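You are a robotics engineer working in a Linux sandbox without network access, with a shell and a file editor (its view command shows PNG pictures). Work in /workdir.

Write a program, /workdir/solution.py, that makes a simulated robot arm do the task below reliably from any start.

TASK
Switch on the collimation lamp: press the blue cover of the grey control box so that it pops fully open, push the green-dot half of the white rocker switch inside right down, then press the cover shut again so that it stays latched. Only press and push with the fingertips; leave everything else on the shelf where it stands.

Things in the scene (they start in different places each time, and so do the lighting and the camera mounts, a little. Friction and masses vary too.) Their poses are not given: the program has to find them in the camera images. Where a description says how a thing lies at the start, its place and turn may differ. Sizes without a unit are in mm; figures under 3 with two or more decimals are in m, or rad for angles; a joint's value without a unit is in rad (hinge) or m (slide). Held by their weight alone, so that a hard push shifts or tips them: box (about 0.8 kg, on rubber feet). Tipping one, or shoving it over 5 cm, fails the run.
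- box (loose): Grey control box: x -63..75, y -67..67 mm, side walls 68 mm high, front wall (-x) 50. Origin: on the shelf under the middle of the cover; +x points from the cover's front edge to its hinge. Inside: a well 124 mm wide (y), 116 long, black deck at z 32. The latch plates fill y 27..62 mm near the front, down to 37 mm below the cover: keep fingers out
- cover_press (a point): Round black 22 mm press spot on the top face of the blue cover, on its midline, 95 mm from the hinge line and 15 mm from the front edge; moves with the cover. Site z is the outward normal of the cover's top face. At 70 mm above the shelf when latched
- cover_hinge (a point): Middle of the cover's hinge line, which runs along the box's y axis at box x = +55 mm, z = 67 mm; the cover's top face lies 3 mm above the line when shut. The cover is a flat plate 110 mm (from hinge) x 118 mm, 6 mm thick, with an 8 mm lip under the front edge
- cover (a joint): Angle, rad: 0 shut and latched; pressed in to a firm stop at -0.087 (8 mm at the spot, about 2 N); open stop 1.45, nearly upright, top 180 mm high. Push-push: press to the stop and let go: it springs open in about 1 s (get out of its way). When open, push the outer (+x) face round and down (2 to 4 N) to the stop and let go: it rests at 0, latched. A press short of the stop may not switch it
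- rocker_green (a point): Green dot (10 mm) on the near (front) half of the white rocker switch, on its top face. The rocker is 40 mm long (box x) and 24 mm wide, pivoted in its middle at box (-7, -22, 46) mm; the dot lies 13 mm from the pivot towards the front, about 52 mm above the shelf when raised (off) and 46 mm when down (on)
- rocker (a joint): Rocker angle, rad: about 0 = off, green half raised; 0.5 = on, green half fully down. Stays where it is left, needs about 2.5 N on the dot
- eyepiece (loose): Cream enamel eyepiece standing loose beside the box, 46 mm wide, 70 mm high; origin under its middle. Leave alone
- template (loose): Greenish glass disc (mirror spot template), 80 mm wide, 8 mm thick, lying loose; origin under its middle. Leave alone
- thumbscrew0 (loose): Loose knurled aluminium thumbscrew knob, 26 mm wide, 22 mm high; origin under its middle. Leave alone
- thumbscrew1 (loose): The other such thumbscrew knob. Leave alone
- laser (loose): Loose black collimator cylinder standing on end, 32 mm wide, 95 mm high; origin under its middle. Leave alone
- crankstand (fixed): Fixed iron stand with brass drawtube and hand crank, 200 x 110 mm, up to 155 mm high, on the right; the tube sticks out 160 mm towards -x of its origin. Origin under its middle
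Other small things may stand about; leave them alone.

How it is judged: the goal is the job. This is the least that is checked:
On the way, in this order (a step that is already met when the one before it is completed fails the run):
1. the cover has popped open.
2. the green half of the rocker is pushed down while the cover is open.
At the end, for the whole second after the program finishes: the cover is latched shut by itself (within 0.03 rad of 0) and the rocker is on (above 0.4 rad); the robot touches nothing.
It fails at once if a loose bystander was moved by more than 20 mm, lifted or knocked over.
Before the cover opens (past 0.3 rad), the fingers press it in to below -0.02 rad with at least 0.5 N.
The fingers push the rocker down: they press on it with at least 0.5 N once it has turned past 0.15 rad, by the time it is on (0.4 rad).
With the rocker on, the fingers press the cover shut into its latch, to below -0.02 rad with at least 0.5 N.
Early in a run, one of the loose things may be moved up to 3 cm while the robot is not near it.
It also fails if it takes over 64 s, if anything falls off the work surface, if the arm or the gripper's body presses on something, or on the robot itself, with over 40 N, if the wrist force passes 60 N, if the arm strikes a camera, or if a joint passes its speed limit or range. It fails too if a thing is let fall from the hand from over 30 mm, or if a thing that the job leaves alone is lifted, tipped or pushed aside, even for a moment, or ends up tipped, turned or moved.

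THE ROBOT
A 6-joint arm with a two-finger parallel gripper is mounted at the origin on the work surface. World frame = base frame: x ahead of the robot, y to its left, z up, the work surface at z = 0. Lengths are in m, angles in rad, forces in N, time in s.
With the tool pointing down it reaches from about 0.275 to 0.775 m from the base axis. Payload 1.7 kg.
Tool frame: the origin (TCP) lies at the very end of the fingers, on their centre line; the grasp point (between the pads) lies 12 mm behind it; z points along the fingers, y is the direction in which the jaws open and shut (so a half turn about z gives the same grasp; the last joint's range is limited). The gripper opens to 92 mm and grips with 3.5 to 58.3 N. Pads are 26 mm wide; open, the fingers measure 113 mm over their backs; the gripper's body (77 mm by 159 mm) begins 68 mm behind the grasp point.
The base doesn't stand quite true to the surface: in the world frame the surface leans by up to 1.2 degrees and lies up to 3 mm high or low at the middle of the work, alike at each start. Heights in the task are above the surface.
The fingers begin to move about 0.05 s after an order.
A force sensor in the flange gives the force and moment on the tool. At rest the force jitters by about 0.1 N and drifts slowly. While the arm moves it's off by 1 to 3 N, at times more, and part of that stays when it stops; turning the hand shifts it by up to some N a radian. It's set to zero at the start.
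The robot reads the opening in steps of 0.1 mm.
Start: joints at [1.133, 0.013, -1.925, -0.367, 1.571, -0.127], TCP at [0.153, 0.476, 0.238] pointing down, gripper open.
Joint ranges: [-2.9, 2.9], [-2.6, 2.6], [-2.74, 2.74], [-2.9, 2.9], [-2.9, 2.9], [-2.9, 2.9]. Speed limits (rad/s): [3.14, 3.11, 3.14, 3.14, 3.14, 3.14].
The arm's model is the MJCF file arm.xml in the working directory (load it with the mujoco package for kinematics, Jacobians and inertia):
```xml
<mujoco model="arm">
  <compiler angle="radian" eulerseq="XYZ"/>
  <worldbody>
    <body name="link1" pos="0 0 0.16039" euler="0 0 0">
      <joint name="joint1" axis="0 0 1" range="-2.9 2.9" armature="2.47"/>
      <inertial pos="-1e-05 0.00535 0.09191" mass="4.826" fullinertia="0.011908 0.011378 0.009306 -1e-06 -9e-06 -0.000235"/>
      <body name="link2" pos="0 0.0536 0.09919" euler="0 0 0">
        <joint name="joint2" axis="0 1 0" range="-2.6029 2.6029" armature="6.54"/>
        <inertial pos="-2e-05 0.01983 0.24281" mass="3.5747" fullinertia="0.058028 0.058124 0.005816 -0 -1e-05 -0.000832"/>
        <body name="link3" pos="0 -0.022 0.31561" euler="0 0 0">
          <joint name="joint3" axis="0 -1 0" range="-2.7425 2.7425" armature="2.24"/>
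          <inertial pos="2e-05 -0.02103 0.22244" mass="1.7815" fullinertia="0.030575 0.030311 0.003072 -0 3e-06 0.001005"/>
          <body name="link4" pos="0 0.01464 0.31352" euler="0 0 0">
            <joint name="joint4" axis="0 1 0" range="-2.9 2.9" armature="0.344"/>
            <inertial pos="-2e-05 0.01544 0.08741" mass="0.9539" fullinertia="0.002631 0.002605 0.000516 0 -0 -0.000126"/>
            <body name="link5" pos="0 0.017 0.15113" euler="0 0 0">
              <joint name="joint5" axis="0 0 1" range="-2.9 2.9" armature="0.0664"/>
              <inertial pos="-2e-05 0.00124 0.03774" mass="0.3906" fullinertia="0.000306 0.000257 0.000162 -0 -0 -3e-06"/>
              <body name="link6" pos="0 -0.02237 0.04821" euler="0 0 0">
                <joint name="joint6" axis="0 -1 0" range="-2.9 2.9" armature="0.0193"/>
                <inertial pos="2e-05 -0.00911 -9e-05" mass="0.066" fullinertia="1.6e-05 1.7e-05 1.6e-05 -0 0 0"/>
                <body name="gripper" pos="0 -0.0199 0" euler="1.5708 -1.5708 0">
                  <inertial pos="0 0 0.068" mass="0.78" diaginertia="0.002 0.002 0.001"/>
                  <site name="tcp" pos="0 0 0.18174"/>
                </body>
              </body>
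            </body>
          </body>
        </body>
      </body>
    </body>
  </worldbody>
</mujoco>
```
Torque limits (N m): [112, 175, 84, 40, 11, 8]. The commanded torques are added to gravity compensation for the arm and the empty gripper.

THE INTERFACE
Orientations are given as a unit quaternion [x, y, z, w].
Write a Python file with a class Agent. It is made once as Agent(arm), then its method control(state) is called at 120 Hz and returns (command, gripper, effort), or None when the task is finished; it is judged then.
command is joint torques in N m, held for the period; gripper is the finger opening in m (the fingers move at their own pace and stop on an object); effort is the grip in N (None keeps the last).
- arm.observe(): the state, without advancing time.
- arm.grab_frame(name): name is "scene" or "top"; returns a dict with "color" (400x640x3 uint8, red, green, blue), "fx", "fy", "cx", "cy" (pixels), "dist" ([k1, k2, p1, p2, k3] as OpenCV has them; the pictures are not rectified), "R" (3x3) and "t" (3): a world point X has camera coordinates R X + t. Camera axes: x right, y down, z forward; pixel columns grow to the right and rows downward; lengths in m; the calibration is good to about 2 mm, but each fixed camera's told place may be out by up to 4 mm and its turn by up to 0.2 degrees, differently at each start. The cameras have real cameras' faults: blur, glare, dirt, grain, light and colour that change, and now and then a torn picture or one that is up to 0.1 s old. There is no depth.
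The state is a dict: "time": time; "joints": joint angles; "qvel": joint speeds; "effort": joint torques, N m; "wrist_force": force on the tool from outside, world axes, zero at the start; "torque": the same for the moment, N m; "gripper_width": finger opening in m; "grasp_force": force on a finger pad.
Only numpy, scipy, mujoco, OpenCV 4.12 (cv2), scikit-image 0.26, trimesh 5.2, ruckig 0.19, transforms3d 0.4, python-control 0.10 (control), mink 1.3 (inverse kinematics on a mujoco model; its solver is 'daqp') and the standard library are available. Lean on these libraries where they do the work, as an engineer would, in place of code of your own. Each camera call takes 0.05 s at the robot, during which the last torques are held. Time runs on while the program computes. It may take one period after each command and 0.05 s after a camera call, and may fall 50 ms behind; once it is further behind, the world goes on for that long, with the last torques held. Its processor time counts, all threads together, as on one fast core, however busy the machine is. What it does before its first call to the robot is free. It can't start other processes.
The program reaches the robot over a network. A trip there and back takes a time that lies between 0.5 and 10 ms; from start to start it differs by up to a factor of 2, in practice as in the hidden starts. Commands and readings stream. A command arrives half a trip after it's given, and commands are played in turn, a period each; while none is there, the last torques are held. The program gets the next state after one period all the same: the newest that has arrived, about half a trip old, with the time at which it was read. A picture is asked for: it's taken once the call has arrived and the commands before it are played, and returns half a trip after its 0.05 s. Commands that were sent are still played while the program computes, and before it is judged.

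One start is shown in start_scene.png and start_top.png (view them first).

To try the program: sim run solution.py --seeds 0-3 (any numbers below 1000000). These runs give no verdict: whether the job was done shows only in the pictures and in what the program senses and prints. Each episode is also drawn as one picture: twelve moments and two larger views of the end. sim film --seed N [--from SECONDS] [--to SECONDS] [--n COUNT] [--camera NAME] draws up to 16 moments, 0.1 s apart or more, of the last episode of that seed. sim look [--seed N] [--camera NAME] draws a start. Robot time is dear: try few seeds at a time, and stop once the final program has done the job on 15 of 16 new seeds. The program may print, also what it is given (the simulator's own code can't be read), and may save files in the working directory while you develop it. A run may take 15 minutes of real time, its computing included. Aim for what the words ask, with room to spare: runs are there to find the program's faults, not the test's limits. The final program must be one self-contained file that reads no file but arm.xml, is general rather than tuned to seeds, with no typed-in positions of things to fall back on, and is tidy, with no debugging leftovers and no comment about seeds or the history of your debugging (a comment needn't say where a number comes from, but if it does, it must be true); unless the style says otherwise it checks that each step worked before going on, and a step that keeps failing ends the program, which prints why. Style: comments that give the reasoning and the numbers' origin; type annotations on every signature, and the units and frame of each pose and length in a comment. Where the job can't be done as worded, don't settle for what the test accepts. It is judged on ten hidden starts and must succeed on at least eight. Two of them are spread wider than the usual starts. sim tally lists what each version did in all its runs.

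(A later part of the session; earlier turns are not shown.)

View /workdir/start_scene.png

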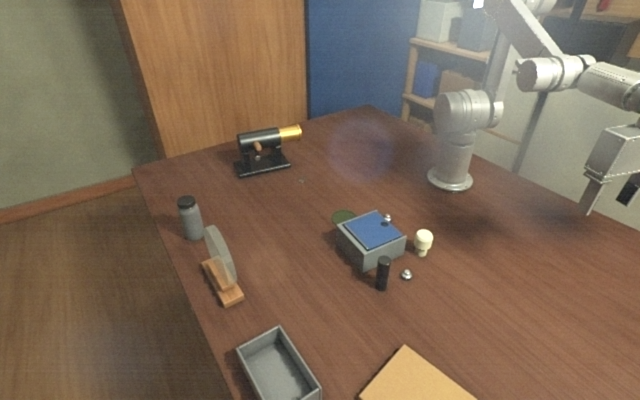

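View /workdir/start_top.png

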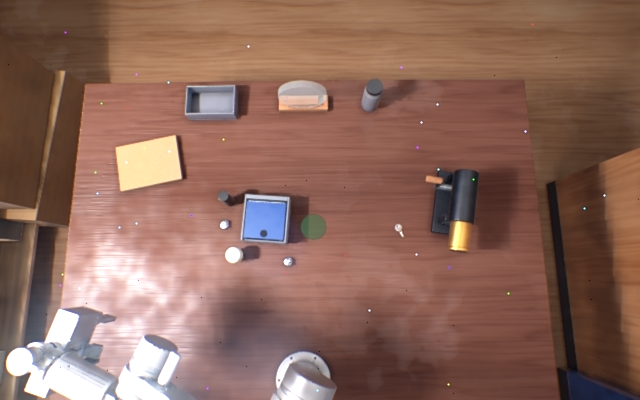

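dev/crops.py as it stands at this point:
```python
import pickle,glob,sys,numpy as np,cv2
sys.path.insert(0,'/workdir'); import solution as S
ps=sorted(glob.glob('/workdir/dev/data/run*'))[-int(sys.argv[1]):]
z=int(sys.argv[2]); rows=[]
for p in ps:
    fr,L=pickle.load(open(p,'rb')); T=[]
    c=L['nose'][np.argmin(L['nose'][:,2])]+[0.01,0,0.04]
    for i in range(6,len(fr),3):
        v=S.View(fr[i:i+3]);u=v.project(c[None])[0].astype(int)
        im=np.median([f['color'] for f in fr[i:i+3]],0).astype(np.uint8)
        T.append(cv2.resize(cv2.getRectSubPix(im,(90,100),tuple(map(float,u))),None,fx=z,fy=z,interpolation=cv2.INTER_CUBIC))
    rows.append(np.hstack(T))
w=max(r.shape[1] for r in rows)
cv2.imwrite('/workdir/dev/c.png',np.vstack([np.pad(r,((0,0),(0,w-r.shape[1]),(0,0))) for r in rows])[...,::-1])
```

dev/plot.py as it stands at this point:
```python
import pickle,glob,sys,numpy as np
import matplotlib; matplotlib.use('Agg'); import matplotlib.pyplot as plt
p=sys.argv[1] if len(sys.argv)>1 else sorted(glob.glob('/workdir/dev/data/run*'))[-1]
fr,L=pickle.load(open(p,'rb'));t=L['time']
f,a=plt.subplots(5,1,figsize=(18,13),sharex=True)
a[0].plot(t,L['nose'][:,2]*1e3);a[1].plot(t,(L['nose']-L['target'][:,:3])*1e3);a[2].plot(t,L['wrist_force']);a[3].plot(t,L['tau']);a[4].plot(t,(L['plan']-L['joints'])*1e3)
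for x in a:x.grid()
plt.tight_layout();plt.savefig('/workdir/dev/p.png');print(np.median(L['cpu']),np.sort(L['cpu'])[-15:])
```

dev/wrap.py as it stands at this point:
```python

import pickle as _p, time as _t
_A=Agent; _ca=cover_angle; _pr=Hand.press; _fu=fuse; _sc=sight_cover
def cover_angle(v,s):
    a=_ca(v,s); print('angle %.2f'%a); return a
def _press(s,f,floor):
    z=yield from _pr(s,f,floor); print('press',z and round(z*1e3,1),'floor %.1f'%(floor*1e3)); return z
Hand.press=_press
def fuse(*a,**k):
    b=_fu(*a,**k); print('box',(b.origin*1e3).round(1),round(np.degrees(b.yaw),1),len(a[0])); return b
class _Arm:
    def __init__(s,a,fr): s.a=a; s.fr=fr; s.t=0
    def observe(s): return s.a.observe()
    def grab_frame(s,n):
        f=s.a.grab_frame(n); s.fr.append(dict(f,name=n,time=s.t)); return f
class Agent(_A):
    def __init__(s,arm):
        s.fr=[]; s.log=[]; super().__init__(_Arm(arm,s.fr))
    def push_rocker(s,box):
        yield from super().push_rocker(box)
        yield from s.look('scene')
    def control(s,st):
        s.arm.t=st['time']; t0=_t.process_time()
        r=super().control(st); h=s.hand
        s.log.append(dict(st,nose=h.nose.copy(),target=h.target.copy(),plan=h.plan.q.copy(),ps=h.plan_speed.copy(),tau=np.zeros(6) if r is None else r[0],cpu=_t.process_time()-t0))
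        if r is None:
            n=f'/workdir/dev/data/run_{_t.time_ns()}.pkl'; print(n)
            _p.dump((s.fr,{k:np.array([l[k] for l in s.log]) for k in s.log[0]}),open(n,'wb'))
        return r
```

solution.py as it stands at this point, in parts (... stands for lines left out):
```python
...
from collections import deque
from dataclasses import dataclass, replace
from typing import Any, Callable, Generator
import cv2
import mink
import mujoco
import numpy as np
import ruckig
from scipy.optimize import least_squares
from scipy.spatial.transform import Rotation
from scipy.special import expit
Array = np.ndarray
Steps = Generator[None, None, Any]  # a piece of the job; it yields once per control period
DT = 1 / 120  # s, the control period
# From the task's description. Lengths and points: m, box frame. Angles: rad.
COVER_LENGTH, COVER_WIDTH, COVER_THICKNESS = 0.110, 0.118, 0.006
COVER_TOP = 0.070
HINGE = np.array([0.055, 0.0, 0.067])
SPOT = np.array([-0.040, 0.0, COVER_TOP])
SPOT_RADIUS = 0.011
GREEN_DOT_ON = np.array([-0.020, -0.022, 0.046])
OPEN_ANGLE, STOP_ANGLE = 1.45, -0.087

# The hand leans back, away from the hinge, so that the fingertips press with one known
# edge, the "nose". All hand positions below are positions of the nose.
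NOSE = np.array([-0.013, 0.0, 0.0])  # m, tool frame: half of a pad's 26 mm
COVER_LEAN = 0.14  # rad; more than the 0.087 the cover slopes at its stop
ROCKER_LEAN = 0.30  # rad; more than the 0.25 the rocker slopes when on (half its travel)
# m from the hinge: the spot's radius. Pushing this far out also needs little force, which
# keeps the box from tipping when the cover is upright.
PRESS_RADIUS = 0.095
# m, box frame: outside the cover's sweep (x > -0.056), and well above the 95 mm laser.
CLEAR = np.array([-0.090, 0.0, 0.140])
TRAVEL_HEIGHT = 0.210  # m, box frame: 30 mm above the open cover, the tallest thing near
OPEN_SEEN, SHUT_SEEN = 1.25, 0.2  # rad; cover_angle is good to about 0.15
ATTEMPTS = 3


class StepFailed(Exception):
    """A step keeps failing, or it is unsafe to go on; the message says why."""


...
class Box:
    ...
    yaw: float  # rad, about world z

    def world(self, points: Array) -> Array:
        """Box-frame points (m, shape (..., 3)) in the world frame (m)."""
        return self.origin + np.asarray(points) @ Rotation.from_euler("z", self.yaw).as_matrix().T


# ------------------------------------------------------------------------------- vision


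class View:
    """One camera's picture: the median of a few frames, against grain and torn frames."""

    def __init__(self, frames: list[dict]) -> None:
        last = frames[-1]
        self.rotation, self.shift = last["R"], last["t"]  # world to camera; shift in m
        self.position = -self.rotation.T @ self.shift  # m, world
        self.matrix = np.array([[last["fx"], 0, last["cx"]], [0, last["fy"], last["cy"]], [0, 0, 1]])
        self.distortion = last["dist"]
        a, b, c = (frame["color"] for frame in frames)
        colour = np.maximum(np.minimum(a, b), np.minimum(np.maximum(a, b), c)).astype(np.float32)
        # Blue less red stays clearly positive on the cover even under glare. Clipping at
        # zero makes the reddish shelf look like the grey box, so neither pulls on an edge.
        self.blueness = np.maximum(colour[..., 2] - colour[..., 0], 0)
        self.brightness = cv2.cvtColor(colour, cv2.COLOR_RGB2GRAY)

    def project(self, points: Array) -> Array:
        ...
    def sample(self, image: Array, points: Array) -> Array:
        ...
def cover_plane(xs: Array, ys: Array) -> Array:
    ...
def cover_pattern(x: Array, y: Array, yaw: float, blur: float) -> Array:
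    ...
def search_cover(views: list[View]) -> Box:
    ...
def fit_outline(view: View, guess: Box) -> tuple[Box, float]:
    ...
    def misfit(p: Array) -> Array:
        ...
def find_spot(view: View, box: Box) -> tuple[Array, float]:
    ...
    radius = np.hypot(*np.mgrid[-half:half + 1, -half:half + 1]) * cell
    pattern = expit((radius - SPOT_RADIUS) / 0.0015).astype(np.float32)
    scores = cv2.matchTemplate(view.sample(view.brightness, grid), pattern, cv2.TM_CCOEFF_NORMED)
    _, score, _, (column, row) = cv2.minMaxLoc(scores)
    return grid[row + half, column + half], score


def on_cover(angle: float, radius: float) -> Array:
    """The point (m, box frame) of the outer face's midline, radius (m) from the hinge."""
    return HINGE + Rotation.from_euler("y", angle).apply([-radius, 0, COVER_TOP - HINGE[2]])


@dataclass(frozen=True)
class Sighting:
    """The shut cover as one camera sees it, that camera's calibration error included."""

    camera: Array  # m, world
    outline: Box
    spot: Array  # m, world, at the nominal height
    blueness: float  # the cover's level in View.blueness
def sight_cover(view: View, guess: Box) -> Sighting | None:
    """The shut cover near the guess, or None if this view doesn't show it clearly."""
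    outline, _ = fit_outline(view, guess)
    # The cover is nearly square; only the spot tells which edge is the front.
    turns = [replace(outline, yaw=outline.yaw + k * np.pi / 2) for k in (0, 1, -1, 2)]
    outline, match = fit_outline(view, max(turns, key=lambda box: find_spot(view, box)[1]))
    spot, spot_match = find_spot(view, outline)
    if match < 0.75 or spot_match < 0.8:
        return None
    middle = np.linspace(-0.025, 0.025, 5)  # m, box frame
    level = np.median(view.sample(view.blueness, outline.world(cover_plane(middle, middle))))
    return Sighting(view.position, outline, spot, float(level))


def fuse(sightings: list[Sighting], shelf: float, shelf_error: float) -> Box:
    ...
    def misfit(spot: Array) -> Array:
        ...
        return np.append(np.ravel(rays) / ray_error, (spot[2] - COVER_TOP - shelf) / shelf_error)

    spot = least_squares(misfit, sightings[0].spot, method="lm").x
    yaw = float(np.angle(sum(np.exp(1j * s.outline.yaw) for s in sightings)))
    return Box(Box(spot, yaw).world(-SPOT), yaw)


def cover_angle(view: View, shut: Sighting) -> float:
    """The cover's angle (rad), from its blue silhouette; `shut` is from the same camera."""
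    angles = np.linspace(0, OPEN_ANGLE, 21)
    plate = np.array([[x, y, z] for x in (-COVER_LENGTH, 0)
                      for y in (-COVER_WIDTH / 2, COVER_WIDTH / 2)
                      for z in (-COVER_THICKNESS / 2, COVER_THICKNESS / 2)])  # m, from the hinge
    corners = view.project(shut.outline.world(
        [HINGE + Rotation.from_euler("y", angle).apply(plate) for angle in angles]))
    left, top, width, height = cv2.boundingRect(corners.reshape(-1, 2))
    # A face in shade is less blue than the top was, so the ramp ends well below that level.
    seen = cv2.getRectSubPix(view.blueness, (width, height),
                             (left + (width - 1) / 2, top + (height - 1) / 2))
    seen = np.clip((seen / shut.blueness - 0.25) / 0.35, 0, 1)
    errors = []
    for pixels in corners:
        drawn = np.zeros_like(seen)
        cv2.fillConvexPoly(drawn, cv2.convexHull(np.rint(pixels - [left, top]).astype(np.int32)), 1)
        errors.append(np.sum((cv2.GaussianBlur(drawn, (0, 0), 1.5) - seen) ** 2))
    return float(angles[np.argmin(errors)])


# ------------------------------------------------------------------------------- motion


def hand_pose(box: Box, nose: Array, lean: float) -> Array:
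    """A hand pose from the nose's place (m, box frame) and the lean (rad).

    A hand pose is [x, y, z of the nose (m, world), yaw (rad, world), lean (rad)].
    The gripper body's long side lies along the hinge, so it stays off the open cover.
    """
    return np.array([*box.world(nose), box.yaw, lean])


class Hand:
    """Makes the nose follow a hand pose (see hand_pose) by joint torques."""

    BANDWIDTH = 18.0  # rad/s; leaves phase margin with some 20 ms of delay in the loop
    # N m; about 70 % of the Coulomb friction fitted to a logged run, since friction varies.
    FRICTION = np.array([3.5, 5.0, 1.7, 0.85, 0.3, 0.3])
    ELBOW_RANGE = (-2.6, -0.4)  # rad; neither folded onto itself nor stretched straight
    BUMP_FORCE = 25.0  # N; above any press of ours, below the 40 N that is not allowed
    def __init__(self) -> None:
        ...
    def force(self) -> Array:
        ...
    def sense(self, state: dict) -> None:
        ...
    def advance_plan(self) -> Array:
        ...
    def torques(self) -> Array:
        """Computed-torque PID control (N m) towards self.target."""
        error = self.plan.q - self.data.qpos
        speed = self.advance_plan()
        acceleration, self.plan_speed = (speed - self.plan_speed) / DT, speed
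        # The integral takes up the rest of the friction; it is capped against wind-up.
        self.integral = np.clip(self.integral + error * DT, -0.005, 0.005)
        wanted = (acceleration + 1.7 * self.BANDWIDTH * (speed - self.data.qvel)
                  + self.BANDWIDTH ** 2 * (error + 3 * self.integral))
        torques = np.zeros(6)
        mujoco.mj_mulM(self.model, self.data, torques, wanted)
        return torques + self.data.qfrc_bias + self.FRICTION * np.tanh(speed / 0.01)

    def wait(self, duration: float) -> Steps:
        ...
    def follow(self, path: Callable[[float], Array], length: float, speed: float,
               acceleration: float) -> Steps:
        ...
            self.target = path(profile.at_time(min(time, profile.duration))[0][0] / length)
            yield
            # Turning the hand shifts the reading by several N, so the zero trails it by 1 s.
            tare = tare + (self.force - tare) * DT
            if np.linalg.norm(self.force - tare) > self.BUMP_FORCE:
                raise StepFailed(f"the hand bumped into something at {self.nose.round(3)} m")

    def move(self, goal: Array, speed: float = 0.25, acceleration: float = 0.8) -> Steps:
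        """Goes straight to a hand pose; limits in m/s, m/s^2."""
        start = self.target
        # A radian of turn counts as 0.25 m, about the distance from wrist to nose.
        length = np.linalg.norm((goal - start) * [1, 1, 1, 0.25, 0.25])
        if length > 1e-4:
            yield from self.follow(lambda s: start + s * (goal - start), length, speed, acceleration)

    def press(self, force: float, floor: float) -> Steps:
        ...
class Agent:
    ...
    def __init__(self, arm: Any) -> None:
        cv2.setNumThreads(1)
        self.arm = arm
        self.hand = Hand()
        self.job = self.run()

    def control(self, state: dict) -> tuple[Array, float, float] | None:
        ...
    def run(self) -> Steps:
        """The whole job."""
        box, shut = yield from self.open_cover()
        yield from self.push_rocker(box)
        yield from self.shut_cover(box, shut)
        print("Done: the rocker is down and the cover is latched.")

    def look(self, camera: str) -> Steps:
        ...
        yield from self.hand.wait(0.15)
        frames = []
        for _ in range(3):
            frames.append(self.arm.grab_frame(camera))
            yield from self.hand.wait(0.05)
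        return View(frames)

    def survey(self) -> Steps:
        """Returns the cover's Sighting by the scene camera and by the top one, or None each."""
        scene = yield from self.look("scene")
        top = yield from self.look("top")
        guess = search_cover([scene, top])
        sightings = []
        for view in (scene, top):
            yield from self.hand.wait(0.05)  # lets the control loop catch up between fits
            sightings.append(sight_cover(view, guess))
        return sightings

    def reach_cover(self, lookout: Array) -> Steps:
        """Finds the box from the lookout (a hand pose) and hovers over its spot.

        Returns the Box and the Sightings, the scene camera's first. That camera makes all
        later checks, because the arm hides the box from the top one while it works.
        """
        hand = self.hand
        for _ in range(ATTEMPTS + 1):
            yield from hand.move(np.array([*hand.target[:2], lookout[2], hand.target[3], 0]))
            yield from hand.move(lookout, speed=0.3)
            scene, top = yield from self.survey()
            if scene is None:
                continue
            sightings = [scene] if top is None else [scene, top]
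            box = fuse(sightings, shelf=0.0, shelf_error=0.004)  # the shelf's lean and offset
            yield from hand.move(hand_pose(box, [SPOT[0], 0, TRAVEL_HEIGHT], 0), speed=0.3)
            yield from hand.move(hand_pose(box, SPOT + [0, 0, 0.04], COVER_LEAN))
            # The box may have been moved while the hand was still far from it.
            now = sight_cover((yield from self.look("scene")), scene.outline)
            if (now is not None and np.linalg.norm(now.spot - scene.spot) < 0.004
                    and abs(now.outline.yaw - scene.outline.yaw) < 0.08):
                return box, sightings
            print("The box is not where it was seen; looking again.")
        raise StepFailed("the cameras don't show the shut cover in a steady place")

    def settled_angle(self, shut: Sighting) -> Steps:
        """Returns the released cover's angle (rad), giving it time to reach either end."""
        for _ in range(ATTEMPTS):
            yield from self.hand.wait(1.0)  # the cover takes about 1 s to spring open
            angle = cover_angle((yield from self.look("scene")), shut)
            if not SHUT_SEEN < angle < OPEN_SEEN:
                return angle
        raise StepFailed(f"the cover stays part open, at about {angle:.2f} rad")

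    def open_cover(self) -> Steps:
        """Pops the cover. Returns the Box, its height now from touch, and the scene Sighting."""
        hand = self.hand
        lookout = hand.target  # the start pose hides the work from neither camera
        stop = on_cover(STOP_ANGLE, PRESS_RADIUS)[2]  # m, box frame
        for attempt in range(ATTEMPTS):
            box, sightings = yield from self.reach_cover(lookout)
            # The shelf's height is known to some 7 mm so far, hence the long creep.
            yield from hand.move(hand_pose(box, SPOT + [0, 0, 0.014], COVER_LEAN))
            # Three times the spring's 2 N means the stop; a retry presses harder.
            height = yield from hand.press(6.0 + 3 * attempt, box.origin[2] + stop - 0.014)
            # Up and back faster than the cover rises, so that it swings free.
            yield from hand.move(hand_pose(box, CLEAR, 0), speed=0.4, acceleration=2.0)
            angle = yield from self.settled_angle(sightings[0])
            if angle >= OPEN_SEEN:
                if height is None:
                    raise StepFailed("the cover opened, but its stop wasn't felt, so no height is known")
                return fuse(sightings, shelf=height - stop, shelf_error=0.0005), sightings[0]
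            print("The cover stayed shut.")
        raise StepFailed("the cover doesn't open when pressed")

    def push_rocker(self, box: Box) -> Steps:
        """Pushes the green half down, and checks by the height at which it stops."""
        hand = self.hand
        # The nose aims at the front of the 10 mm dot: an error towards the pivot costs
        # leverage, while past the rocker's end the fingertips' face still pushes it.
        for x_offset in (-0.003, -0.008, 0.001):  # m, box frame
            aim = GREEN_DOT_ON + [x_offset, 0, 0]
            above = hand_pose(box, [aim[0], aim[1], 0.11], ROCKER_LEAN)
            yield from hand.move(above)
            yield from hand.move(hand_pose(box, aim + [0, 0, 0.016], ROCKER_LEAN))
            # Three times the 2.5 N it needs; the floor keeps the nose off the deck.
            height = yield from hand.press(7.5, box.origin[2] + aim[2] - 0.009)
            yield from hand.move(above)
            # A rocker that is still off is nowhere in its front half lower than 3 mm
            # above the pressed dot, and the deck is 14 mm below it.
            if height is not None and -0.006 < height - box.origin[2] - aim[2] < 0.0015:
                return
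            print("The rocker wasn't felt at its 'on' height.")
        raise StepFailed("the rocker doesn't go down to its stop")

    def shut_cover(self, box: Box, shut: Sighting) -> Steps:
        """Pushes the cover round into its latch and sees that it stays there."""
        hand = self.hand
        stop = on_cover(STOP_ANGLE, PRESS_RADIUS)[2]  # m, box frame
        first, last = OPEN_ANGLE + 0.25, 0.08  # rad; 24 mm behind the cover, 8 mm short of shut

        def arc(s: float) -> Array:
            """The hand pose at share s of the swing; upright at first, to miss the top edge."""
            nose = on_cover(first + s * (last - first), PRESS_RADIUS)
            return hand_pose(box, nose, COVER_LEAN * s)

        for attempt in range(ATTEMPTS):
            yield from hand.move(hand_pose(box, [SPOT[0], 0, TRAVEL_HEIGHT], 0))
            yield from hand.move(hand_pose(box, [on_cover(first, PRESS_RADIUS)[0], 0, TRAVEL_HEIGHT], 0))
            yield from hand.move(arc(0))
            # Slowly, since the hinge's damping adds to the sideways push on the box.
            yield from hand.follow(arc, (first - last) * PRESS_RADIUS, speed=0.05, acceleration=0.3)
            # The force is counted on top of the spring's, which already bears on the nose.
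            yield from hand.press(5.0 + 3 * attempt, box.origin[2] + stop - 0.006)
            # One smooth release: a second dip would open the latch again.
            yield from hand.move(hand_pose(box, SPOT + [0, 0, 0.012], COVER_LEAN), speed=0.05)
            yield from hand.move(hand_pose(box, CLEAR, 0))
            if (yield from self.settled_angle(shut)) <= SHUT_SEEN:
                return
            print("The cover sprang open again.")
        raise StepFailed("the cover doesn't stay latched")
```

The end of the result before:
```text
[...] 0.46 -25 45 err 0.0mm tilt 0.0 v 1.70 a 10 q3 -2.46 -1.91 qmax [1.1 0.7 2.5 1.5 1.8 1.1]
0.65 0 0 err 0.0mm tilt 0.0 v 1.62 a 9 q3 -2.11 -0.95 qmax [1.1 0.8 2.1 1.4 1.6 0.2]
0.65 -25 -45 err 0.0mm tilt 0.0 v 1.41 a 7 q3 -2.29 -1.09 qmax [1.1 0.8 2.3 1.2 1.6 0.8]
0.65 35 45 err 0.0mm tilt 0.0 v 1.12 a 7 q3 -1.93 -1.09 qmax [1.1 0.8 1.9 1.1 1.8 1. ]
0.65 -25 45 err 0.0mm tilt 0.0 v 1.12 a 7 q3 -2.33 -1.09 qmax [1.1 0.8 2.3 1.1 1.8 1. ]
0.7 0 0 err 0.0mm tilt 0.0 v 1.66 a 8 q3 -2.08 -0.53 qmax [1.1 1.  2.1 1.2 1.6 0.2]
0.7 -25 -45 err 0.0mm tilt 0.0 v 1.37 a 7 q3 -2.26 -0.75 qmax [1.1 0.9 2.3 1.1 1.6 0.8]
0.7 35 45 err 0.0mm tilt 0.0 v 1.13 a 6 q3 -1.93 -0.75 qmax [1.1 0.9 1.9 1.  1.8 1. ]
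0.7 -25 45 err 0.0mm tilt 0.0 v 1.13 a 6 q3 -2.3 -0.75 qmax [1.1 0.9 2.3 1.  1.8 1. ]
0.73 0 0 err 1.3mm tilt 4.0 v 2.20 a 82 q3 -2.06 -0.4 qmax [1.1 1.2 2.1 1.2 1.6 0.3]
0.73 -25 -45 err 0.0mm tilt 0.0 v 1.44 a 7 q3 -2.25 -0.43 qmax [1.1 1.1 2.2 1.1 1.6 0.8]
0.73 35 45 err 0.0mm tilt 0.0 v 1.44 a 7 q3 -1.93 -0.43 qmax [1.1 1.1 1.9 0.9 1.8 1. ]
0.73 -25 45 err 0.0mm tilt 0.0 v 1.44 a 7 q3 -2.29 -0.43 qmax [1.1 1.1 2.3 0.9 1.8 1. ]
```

```bash
cd /workdir; python - <<'E'
s=open('solution.py').read()
s=s.replace("speed: float = 0.25, acc","speed: float = 0.18, acc").replace("speed=0.4, acceleration=2.0","speed=0.28, acceleration=2.0")
s=s.replace("""        acceleration, self.plan_speed = (speed - self.plan_speed) / DT, speed
""","""        # rad/s^2; capped above what any move asks for, against jolts where a limit sets in.
        acceleration = np.clip((speed - self.plan_speed) / DT, -12, 12)
        self.plan_speed = speed
""")
open('solution.py','w').write(s)
E
sed -i 's/,.4,2.)/,.28,2.)/' dev/kin.py; python dev/kin.py | head -12; cat solution.py dev/wrap.py > dev/logged.py; sim run dev/logged.py --seeds 1,7,11 || true
```

```text
0.38 0 0 err 4.7mm tilt 17.0 v 1.70 a 115 q3 -2.6 -1.93 qmax [1.1 0.6 2.6 1.2 1.6 0.3]
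0.38 -25 -45 err 3.4mm tilt 14.7 v 1.52 a 123 q3 -2.6 -1.93 qmax [1.1 0.8 2.6 1.2 1.6 0.8]
0.38 35 45 err 1.5mm tilt 6.8 v 1.36 a 43 q3 -2.6 -1.93 qmax [1.1 0.4 2.6 1.3 1.8 1.2]
0.38 -25 45 err 1.5mm tilt 6.8 v 1.36 a 43 q3 -2.6 -1.93 qmax [1.1 0.9 2.6 1.3 1.8 1.2]
0.42 0 0 err 1.8mm tilt 6.4 v 2.01 a 138 q3 -2.6 -1.93 qmax [1.1 0.5 2.6 1.7 1.6 0.2]
0.42 -25 -45 err 1.1mm tilt 4.6 v 1.95 a 123 q3 -2.6 -1.93 qmax [1.1 0.7 2.6 1.6 1.6 0.8]
0.42 35 45 err 0.0mm tilt 0.0 v 1.73 a 12 q3 -2.57 -1.93 qmax [1.1 0.4 2.6 1.5 1.8 1.1]
0.42 -25 45 err 0.0mm tilt 0.0 v 1.73 a 12 q3 -2.57 -1.93 qmax [1.1 0.8 2.6 1.5 1.8 1.1]
0.46 0 0 err 0.0mm tilt 0.0 v 1.99 a 14 q3 -2.54 -1.84 qmax [1.1 0.6 2.5 1.8 1.6 0.2]
0.46 -25 -45 err 0.0mm tilt 0.0 v 1.64 a 11 q3 -2.52 -1.91 qmax [1.1 0.6 2.5 1.7 1.6 0.8]
0.46 35 45 err 0.0mm tilt 0.0 v 1.47 a 10 q3 -2.44 -1.91 qmax [1.1 0.5 2.4 1.5 1.8 1.1]
0.46 -25 45 err 0.0mm tilt 0.0 v 1.47 a 10 q3 -2.46 -1.91 qmax [1.1 0.7 2.5 1.5 1.8 1.1]
seed 1: ran (25.77 s)
  peaks (forces smoothed over 0.04 s; joint_speed as a share of its limit): {'wrist_N': 9.34, 'joint_speed': 0.56}
  printed:
    box [441.3 163.8   1.7] 41.4 2
    press 65.7 floor 49.5
    angle 1.38
    box [441.7 164.    4. ] 41.4 2
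    press 49.7 floor 41.0
    press 65.9 floor 59.7
    angle 0.00
    Done: the rocker is down and the cover is latched.
    /workdir/dev/data/run_1799218916640087706.pkl
seed 7: ran (26.96 s)
  peaks (forces smoothed over 0.04 s; joint_speed as a share of its limit): {'wrist_N': 9.23, 'joint_speed': 0.51}
  printed:
    box [525.3 -17.9   0.7] -8.1 2
    press 62.2 floor 48.4
    angle 1.45
    box [ 5.253e+02 -1.790e+01  5.000e-01] -8.1 2
    press 45.4 floor 37.5
    press 62.1 floor 56.2
    angle 0.00
    Done: the rocker is down and the cover is latched.
    /workdir/dev/data/run_1799218917309440734.pkl
seed 11: ran (27.27 s)
  peaks (forces smoothed over 0.04 s; joint_speed as a share of its limit): {'wrist_N': 9.25, 'joint_speed': 0.39}
  printed:
    box [ 5.681e+02 -4.480e+01 -1.000e-01] -43.9 2
    press 61.3 floor 47.6
    angle 1.45
    box [ 5.681e+02 -4.490e+01 -4.000e-01] -43.9 2
    press 45.0 floor 36.6
    press 61.2 floor 55.3
    angle 0.07
    Done: the rocker is down and the cover is latched.
    /workdir/dev/data/run_1799218918188350733.pkl
seed 1 drawn, picture: /workdir/pics/film_17_1.png
seed 7 drawn, picture: /workdir/pics/film_17_7.png
seed 11 drawn, picture: /workdir/pics/film_17_11.png
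3 run
```

```bash
cd /workdir; python dev/crops.py 3 4; python dev/plot.py dev/data/run_1799218916640087706.pkl
```

View /workdir/dev/c.png

View /workdir/dev/p.png

View /workdir/pics/film_17_1.png

```text
0.0 [0.00195844 0.00224906 0.00225676 0.00226266 0.00232824 0.00266477
 0.00276468 0.00284185 0.00301575 0.00305421 0.00576852 0.01014684
 0.0121844  0.01335835 0.01700655]
```

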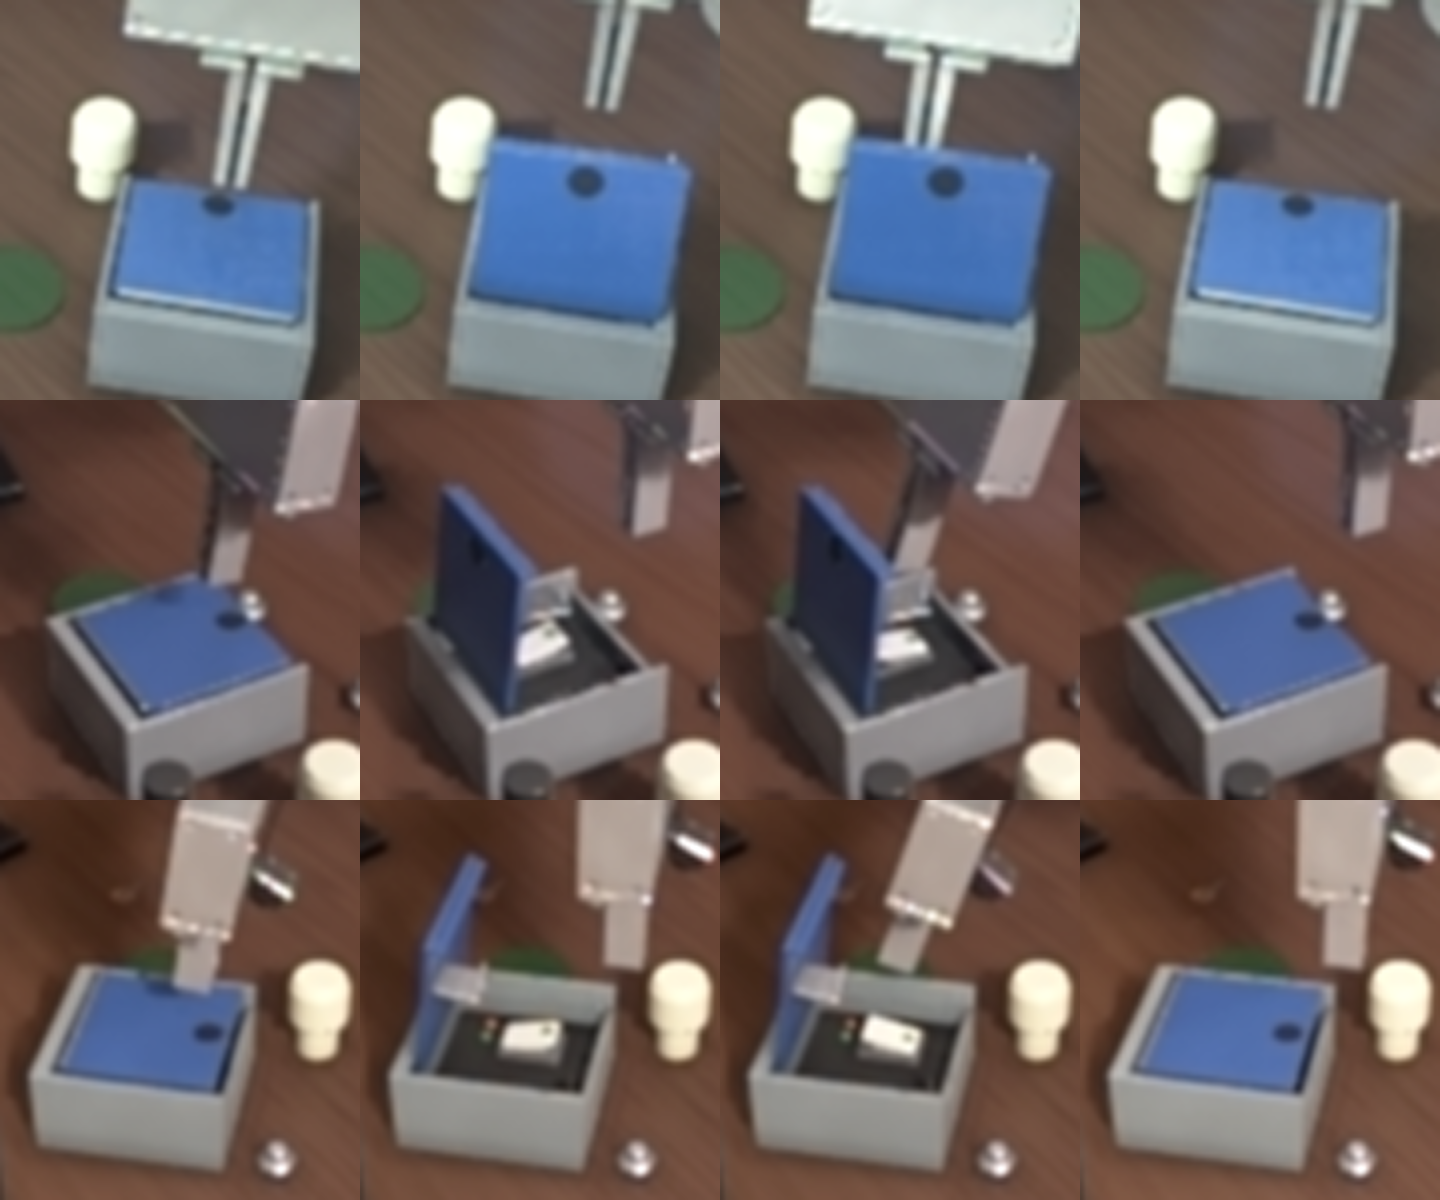

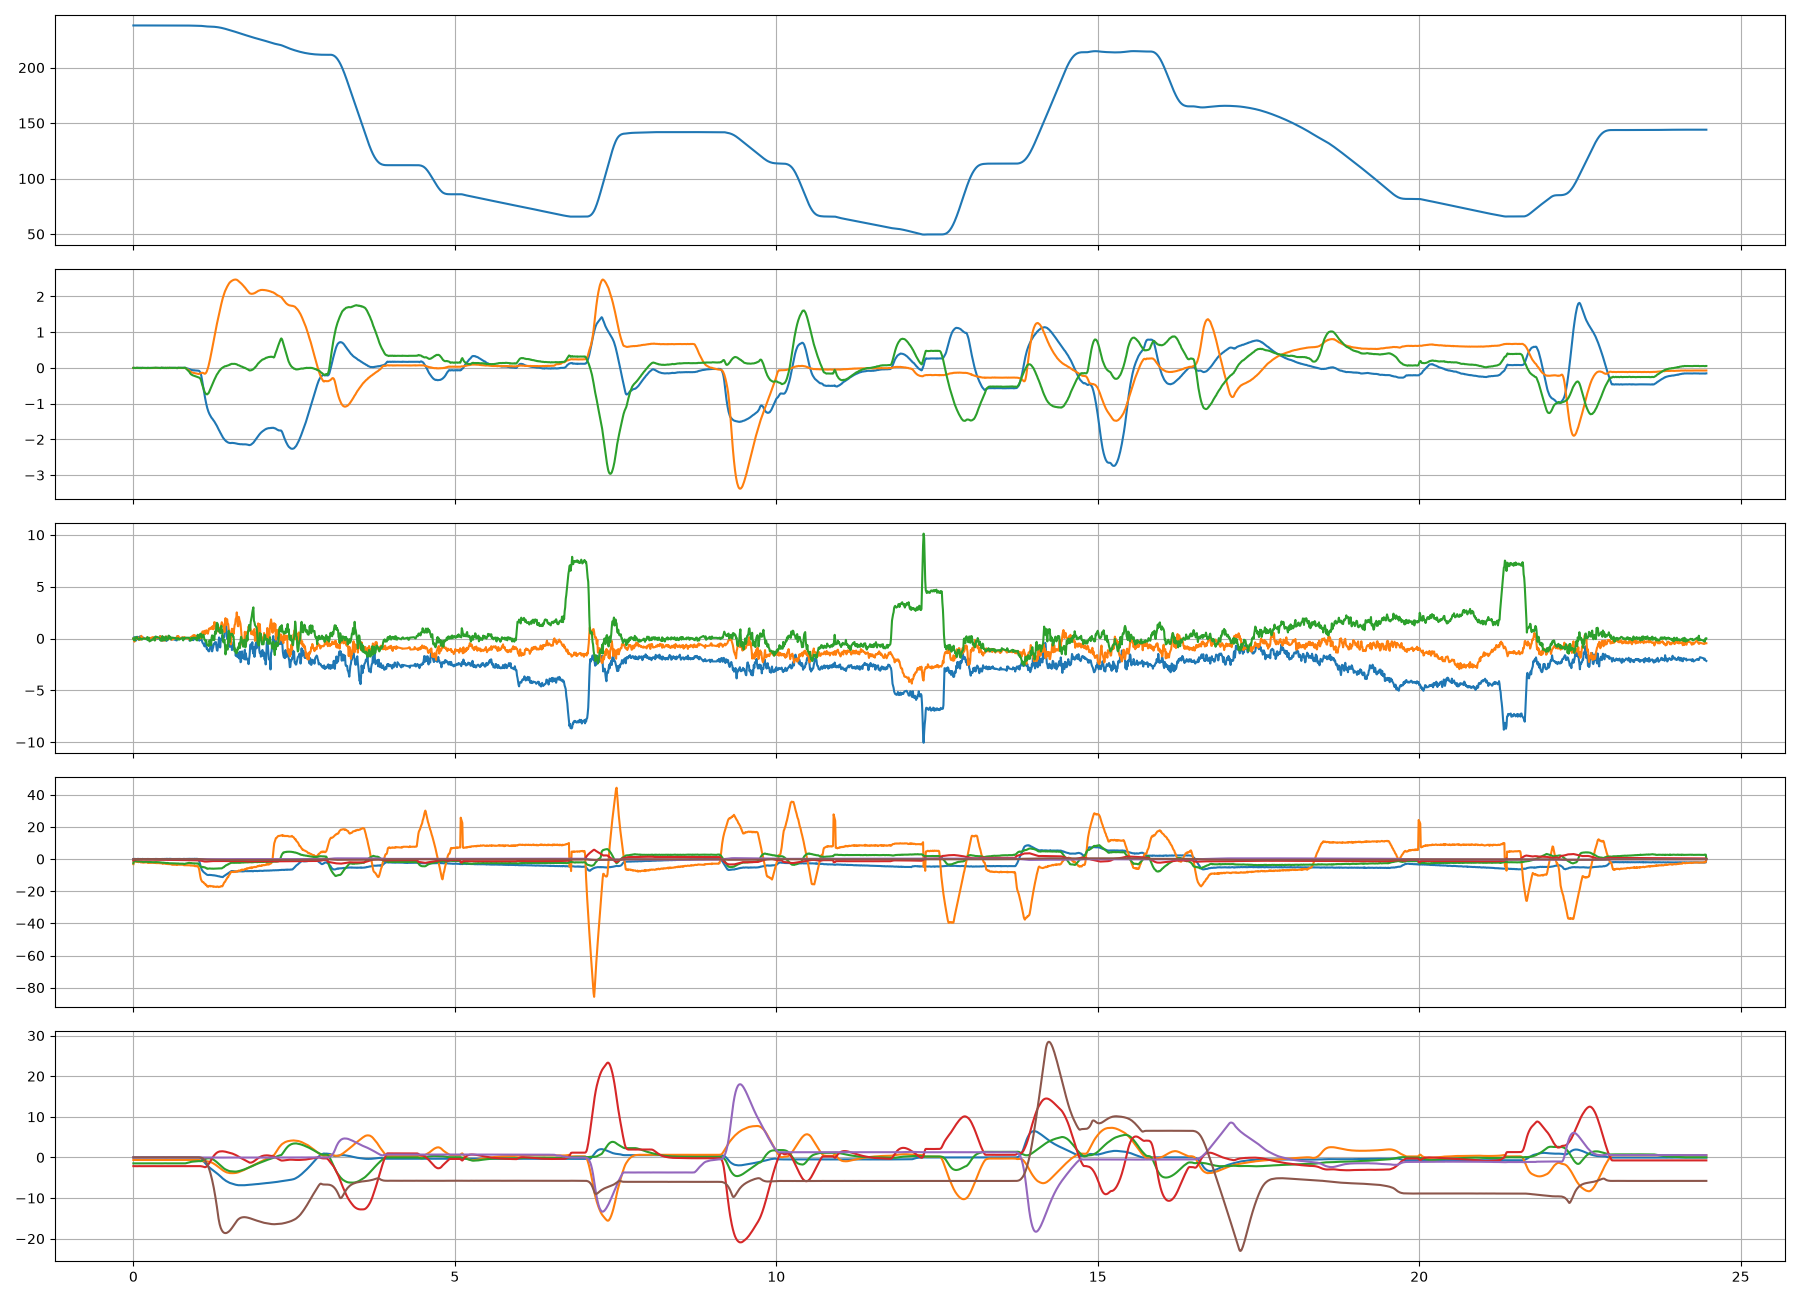

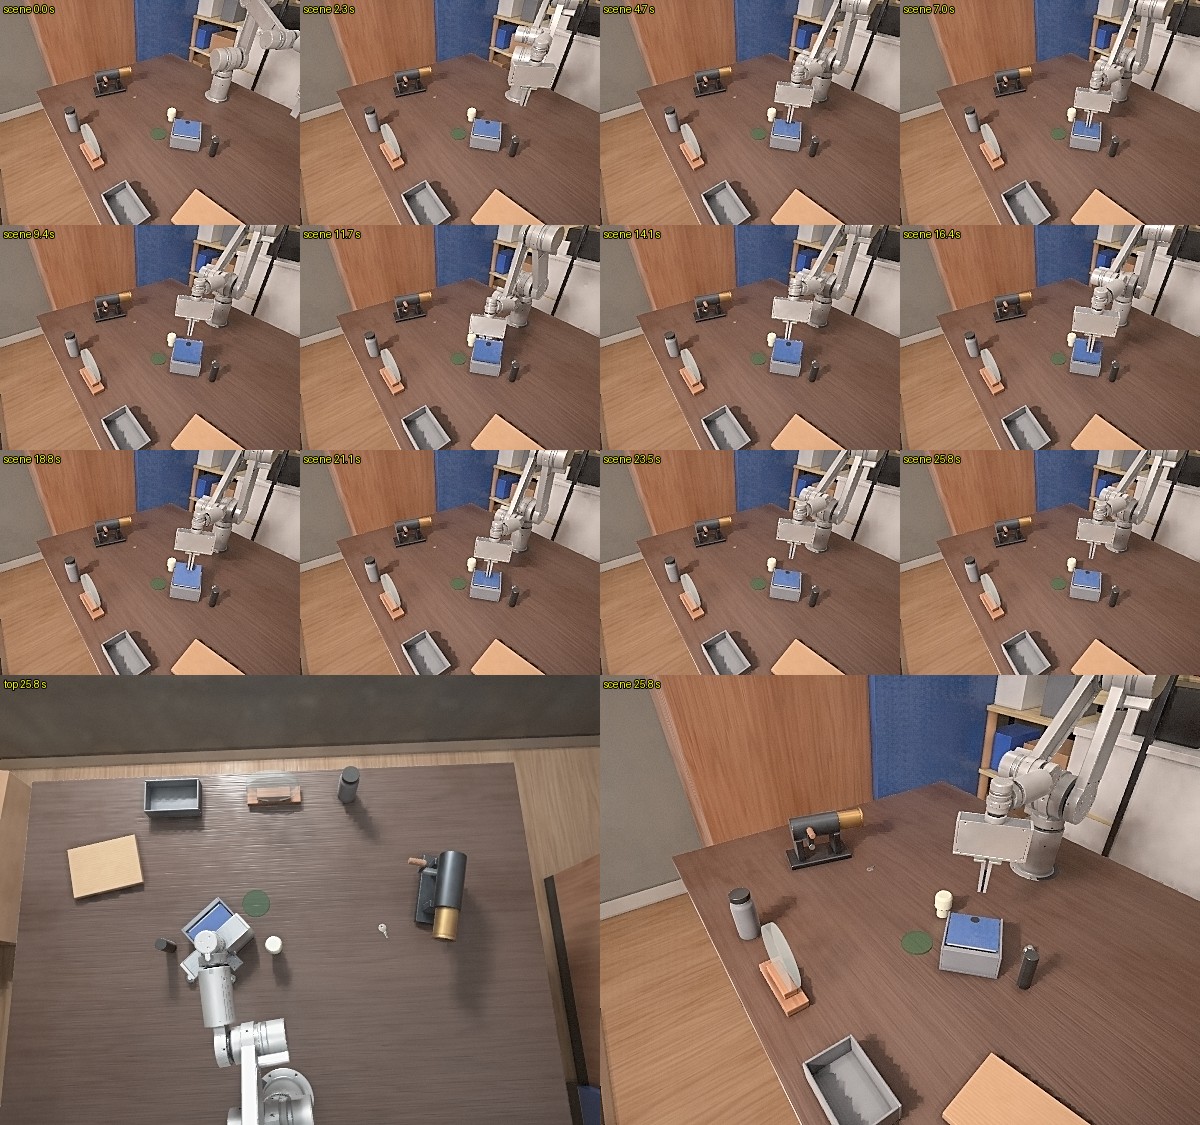

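```bash
cd /workdir; python - <<'E'
s=open('solution.py').read()
s=s.replace("""        self.brightness =""","""        # The same relative to the light, for a face in shade; the 20 calms grain in the dark.
        self.tint = self.blueness / (colour[..., 2] + colour[..., 0] + 20)
        self.brightness =""")
s=s.replace("    blueness: float  # the cover's level in View.blueness","    tint: float  # the cover's level in View.tint")
s=s.replace("view.sample(view.blueness, outline.world(cover_plane(middle","view.sample(view.tint, outline.world(cover_plane(middle")
a=s.index('def cover_angle'); b=s.index('# ------------------------------------------------------------------------------- motion')
s=s[:a]+'''def silhouette_errors(view: View, shut: Sighting) -> Array:
    """How badly the cover at each of TRIAL_ANGLES fits the blue in this view.

    `shut` is from the same camera, so that its calibration error cancels.
    """
    plate = np.array([[x, y, z] for x in (-COVER_LENGTH, 0)
                      for y in (-COVER_WIDTH / 2, COVER_WIDTH / 2)
                      for z in (-COVER_THICKNESS / 2, COVER_THICKNESS / 2)])  # m, from the hinge
    corners = view.project(shut.outline.world(
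        [HINGE + Rotation.from_euler("y", angle).apply(plate) for angle in TRIAL_ANGLES]))
    left, top, width, height = cv2.boundingRect(corners.reshape(-1, 2))
    seen = cv2.getRectSubPix(view.tint, (width, height),
                             (left + (width - 1) / 2, top + (height - 1) / 2))
    # Soft threshold: the tint of the cover's faces still differs somewhat with their light.
    seen = np.clip((seen / shut.tint - 0.25) / 0.4, 0, 1)
    errors = []
    for pixels in corners:
        drawn = np.zeros_like(seen)
        cv2.fillConvexPoly(drawn, cv2.convexHull(np.rint(pixels - [left, top]).astype(np.int32)), 1)
        errors.append(np.sum((cv2.GaussianBlur(drawn, (0, 0), 1.0) - seen) ** 2))
    return np.array(errors)


'''+s[b:]
s=s.replace("OPEN_SEEN, SHUT_SEEN = 1.25, 0.2  # rad; cover_angle is good to about 0.15\n","""TRIAL_ANGLES = np.linspace(0, OPEN_ANGLE, 21)  # rad; cover angles tried against a picture
# rad. The cover rests only at either end, so these leave room for a reading's error.
OPEN_SEEN, SHUT_SEEN = 1.25, 0.2
""")
open('solution.py','w').write(s)
E
cat > dev/ta.py <<'E'
import os,sys,pickle,glob;os.chdir('/workdir');sys.path.insert(0,'.')
from solution import *
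np.set_printoptions(linewidth=200,precision=0,suppress=True)
for p in sorted(glob.glob('dev/data/run*'))[-int(sys.argv[1]):]:
    fr,L=pickle.load(open(p,'rb'));V=[View(fr[i:i+3]) for i in range(0,len(fr),3)]
    g=search_cover(V[:2]);s=sight_cover(V[0],g);print(p,'%.2f'%s.tint)
    for v in V[2:]:
        e=silhouette_errors(v,s);print('%.2f'%TRIAL_ANGLES[e.argmin()],e)
E
python dev/ta.py 4
```

```text
dev/data/run_1799218648509967954.pkl 0.32
0.07 [ 66.  52.  95. 179. 223. 294. 360. 432. 509. 573. 649. 719. 764. 808. 878. 914. 921. 953. 964. 955. 964.]
1.45 [1042. 1042. 1026. 1043. 1029. 1012.  993.  975.  958.  900.  880.  818.  760.  700.  617.  556.  444.  381.  261.  158.  150.]
1.45 [1024. 1024. 1009. 1028. 1014.  998.  980.  963.  948.  891.  872.  811.  754.  696.  614.  553.  443.  381.  264.  163.  150.]
0.07 [ 58.  45.  94. 178. 222. 292. 357. 427. 504. 573. 647. 720. 769. 815. 884. 919. 926. 958. 969. 960. 970.]
dev/data/run_1799218916640087706.pkl 0.36
0.00 [ 80. 117. 208. 298. 352. 441. 504. 590. 653. 653. 668. 717. 742. 780. 778. 760. 735. 731. 657. 624. 552.]
1.38 [606. 493. 389. 294. 228. 138.  82.  94. 120. 120. 188. 206. 231. 211. 183. 150. 121.  94.  37.  27.  68.]
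1.38 [610. 496. 393. 297. 232. 141.  86. 102. 128. 128. 197. 214. 238. 216. 187. 154. 124.  95.  39.  27.  64.]
0.00 [ 74. 120. 214. 303. 358. 448. 511. 597. 660. 660. 676. 725. 750. 789. 786. 768. 743. 739. 666. 632. 560.]
dev/data/run_1799218917309440734.pkl 0.32
0.00 [  64.   92.  165.  241.  324.  400.  483.  553.  609.  668.  704.  745.  793.  836.  886.  897.  959.  992. 1020. 1043. 1064.]
1.45 [1028. 1050. 1061. 1062. 1049. 1041. 1022.  996.  963.  939.  891.  860.  811.  751.  700.  596.  513.  452.  337.  242.  194.]
1.45 [1044. 1067. 1077. 1077. 1061. 1049. 1026.  999.  966.  941.  893.  862.  813.  751.  699.  594.  509.  446.  330.  234.  184.]
0.00 [  60.   94.  166.  242.  322.  397.  479.  547.  601.  661.  694.  733.  779.  820.  866.  876.  939.  975. 1006. 1029. 1050.]
dev/data/run_1799218918188350733.pkl 0.33
0.07 [  90.   89.  152.  238.  311.  395.  493.  574.  654.  706.  771.  812.  873.  935.  962.  965.  992.  984. 1055. 1132. 1225.]
1.45 [1210. 1195. 1172. 1129. 1113. 1071.  996.  959.  897.  840.  774.  697.  640.  565.  481.  386.  335.  256.  264.  175.  121.]
1.45 [1215. 1201. 1178. 1135. 1119. 1077. 1002.  965.  903.  846.  780.  703.  646.  571.  487.  391.  340.  262.  271.  185.  123.]
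0.07 [  77.   66.  125.  211.  284.  368.  467.  550.  635.  695.  773.  828.  898.  962.  987.  988. 1013. 1005. 1076. 1153. 1246.]
```

```bash
cd /workdir; python - <<'E'
s=open('solution.py').read()
a=s.index('    def survey'); b=s.index('    def push_rocker')
s=s[:a]+'''    def survey(self) -> Steps:
        """Goes to the lookout and returns a View by each camera, by name."""
        hand = self.hand
        yield from hand.move(np.array([*hand.target[:2], self.lookout[2], hand.target[3], 0]))
        yield from hand.move(self.lookout, speed=0.3)
        views = {}
        for camera in ("scene", "top"):
            views[camera] = yield from self.look(camera)
        return views

    def reach_cover(self) -> Steps:
        """Finds the shut cover, sets self.sightings, hovers at the spot and returns the Box."""
        hand = self.hand
        for _ in range(ATTEMPTS + 1):
            views = yield from self.survey()
            guess = search_cover(list(views.values()))
            self.sightings = {}
            for camera, view in views.items():
                yield from hand.wait(0.05)  # lets the control loop catch up between fits
                if sighting := sight_cover(view, guess):
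                    self.sightings[camera] = sighting
            # The scene camera is a must: the working arm hides the box from the top one.
            if "scene" not in self.sightings:
                continue
            # The shelf's lean and offset leave its height open by some mm until it is touched.
            box = fuse(list(self.sightings.values()), shelf=0.0, shelf_error=0.004)
            yield from hand.move(hand_pose(box, OVERHEAD, 0), speed=0.3)
            yield from hand.move(hand_pose(box, SPOT + [-0.01, 0, 0.05], COVER_LEAN))
            # The box may have been moved while the hand was still far from it.
            before = self.sightings["scene"].outline
            now, _ = fit_outline((yield from self.look("scene")), before)
            if np.linalg.norm(now.origin - before.origin) < 0.004 and abs(now.yaw - before.yaw) < 0.08:
                return box
            print("The box is not where it was seen; looking again.")
        raise StepFailed("the cameras don't show the shut cover in a steady place")

    def cover_is(self, state: str, box: Box) -> Steps:
        """Returns whether the released cover has come to rest "open" or "shut", as given."""

        def reading(views: dict[str, View]) -> str:
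            """The state that best fits these views together."""
            errors = sum(silhouette_errors(view, self.sightings[camera])
                         for camera, view in views.items() if camera in self.sightings)
            angle = TRIAL_ANGLES[np.argmin(errors)]
            return "open" if angle > OPEN_SEEN else "shut" if angle < SHUT_SEEN else "part open"

        yield from self.hand.wait(1.2)  # the cover takes about 1 s to spring open
        if reading({"scene": (yield from self.look("scene"))}) == state:
            return True
        # From behind the hinge, two cover angles give almost the same silhouette. So ask
        # the top camera too before pressing again, which would undo a step that worked.
        seen = reading((yield from self.survey()))
        if seen == "part open":
            raise StepFailed("the cover stays part open")
        yield from self.hand.move(hand_pose(box, OVERHEAD, 0), speed=0.3)
        return seen == state

    def open_cover(self) -> Steps:
        """Pops the cover open. Returns the Box, with its height now known by touch."""
        hand = self.hand
        for attempt in range(ATTEMPTS):
            box = yield from self.reach_cover()
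            # The creep starts and may end 14 mm out, twice what the shelf's height can be off.
            yield from hand.move(hand_pose(box, SPOT + [0, 0, 0.014], COVER_LEAN))
            # Three times the spring's 2 N means the stop; a retry presses harder.
            height = yield from hand.press(6.0 + 3 * attempt, box.origin[2] + STOP_HEIGHT - 0.014)
            # Briskly up and back, so that the cover swings free.
            yield from hand.move(hand_pose(box, CLEAR, 0), speed=0.28, acceleration=2.0)
            if (yield from self.cover_is("open", box)):
                if height is None:
                    raise StepFailed("the cover's stop wasn't felt, so the box's height is unknown")
                return fuse(list(self.sightings.values()), shelf=height - STOP_HEIGHT,
                            shelf_error=0.0005)
            print("The cover stayed shut.")
        raise StepFailed("the cover doesn't open when pressed")

'''+s[b:]
s=s.replace('''        box, shut = yield from self.open_cover()
''','''        self.lookout = self.hand.target  # the start pose hides the work from neither camera
        box = yield from self.open_cover()
''').replace("self.shut_cover(box, shut)","self.shut_cover(box)").replace("box: Box, shut: Sighting) -> Steps","box: Box) -> Steps")
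s=s.replace('''        self.job = self.run()
''','''        self.lookout = np.zeros(5)  # hand pose from which both cameras are used
        self.sightings: dict[str, Sighting] = {}  # of the shut cover, by camera
        self.job = self.run()
''')
s=s.replace("        stop = on_cover(STOP_ANGLE, PRESS_RADIUS)[2]  # m, box frame\n","").replace("+ stop - 0.006","+ STOP_HEIGHT - 0.006")
s=s.replace("(yield from self.settled_angle(shut)) <= SHUT_SEEN",'(yield from self.cover_is("shut", box))')
s=s.replace('''            yield from hand.move(hand_pose(box, [SPOT[0], 0, TRAVEL_HEIGHT], 0))
            yield from hand.move(hand_pose(box, [on_cover(first, PRESS_RADIUS)[0], 0, TRAVEL_HEIGHT], 0))
''','''            yield from hand.move(hand_pose(box, OVERHEAD, 0))
            yield from hand.move(hand_pose(box, [on_cover(first)[0], 0, OVERHEAD[2]], 0))
''')
s=s.replace('''            nose = on_cover(first + s * (last - first), PRESS_RADIUS)
            return hand_pose(box, nose, COVER_LEAN * s)''','''            return hand_pose(box, on_cover(first + s * (last - first)), COVER_LEAN * s)''')
s=s.replace('''def on_cover(angle: float, radius: float) -> Array:
    """The point (m, box frame) of the outer face's midline, radius (m) from the hinge."""
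    return HINGE + Rotation.from_euler("y", angle).apply([-radius, 0, COVER_TOP - HINGE[2]])


''','')
s=s.replace('''

# ------------------------------------------------------------------------------- vision''','''

def spot_at(angle: float) -> Array:
    """The press spot (m, box frame) with the cover at this angle (rad)."""
    return HINGE + Rotation.from_euler("y", angle).apply(SPOT - HINGE)


# ------------------------------------------------------------------------------- vision''').replace("on_cover(","spot_at(")
s=s.replace('''# m from the hinge: the spot's radius. Pushing this far out also needs little force, which
# keeps the box from tipping when the cover is upright.
PRESS_RADIUS = 0.095
''','')
s=s.replace("OPEN_ANGLE, STOP_ANGLE = 1.45, -0.087\n","OPEN_ANGLE = 1.45\nPRESS_RADIUS = 0.095  # from the hinge line to the spot\nSTOP_HEIGHT = COVER_TOP - 0.087 * PRESS_RADIUS  # of the spot, pressed in to its stop\n")
s=s.replace("TRAVEL_HEIGHT = 0.210  # m, box frame: 30 mm above the open cover, the tallest thing near\n","# m, box frame: where travel starts and ends, 30 mm higher than the open cover's top.\nOVERHEAD = np.array([SPOT[0], 0.0, 0.210])\n")
s=s.replace("            # Slowly, since the hinge's damping adds to the sideways push on the box.\n","            # Slowly and at the spot, far from the hinge, so the sideways push can't tip the box.\n")
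s=s.replace("    if match < 0.75 or spot_match < 0.8:\n","    # A clear view scores about 0.9 or more on both; a wrong edge stayed under 0.8 on the spot.\n    if match < 0.7 or spot_match < 0.8:\n")
s=s.replace("# N m; about 70 %","# N m; about 70 %").replace("# rad/s^2; capped above what any move asks for, against jolts where a limit sets in.","# rad/s^2; capped against jolts where a joint limit sets in.")
open('solution.py','w').write(s)
w=open('dev/wrap.py').read()
w=w.replace("_ca=cover_angle","_ca=silhouette_errors; _fo=fit_outline").replace("""def cover_angle(v,s):
    a=_ca(v,s); print('angle %.2f'%a); return a""","""def silhouette_errors(v,s):
    a=_ca(v,s); print('angle %.2f'%TRIAL_ANGLES[a.argmin()],'cam x %.1f'%v.position[0]); return a""")
open('dev/wrap.py','w').write(w)
E
cat solution.py dev/wrap.py > dev/logged.py
# fault injection: wrong first box sighting, false first readings, first press too light, first rocker aim too high
cat solution.py dev/wrap.py - > dev/faults.py <<'E'
_B=Agent; _n={'se':0,'fo':0}
_se=silhouette_errors
def silhouette_errors(v,s):
    a=_se(v,s); _n['se']+=1
    return a[::-1] if _n['se'] in (1,) else a
_p2=Hand.press
def _press2(s,f,floor):
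    _n['p']=_n.get('p',0)+1
    if _n['p']==3: floor+=0.012   # latch press ends short
    return (yield from _p2(s,f,floor))
Hand.press=_press2
def fit_outline(v,g):
    b,m=_fo(v,g); _n['fo']+=1
    return (replace(b,origin=b.origin+[.02,0,0]),m) if _n['fo']==5 else (b,m)
E
sim run dev/faults.py --seeds 9
```

```text
seed 9: ran (60.72 s)
  peaks (forces smoothed over 0.04 s; joint_speed as a share of its limit): {'wrist_N': 13.26, 'joint_speed': 0.47}
  printed:
    box [513.6 -81.8   0.7] 13.1 2
    The box is not where it was seen; looking again.
    box [513.6 -81.8   0.6] 13.1 2
    press 61.8 floor 48.3
    angle 1.45 cam x 1.0
    angle 1.45 cam x 1.0
    angle 0.94 cam x 0.3
    box [ 5.135e+02 -8.200e+01  1.000e-01] 13.1 2
    press 45.8 floor 37.1
    press None floor 67.8
    angle 1.45 cam x 1.0
    angle 1.45 cam x 1.0
    angle 1.45 cam x 0.3
    The cover sprang open again.
    press 61.4 floor 55.8
    angle 0.00 cam x 1.0
    Done: the rocker is down and the cover is latched.
    /workdir/dev/data/run_1799219092103830747.pkl
seed 9 drawn, picture: /workdir/pics/film_18_9.png
1 run
```

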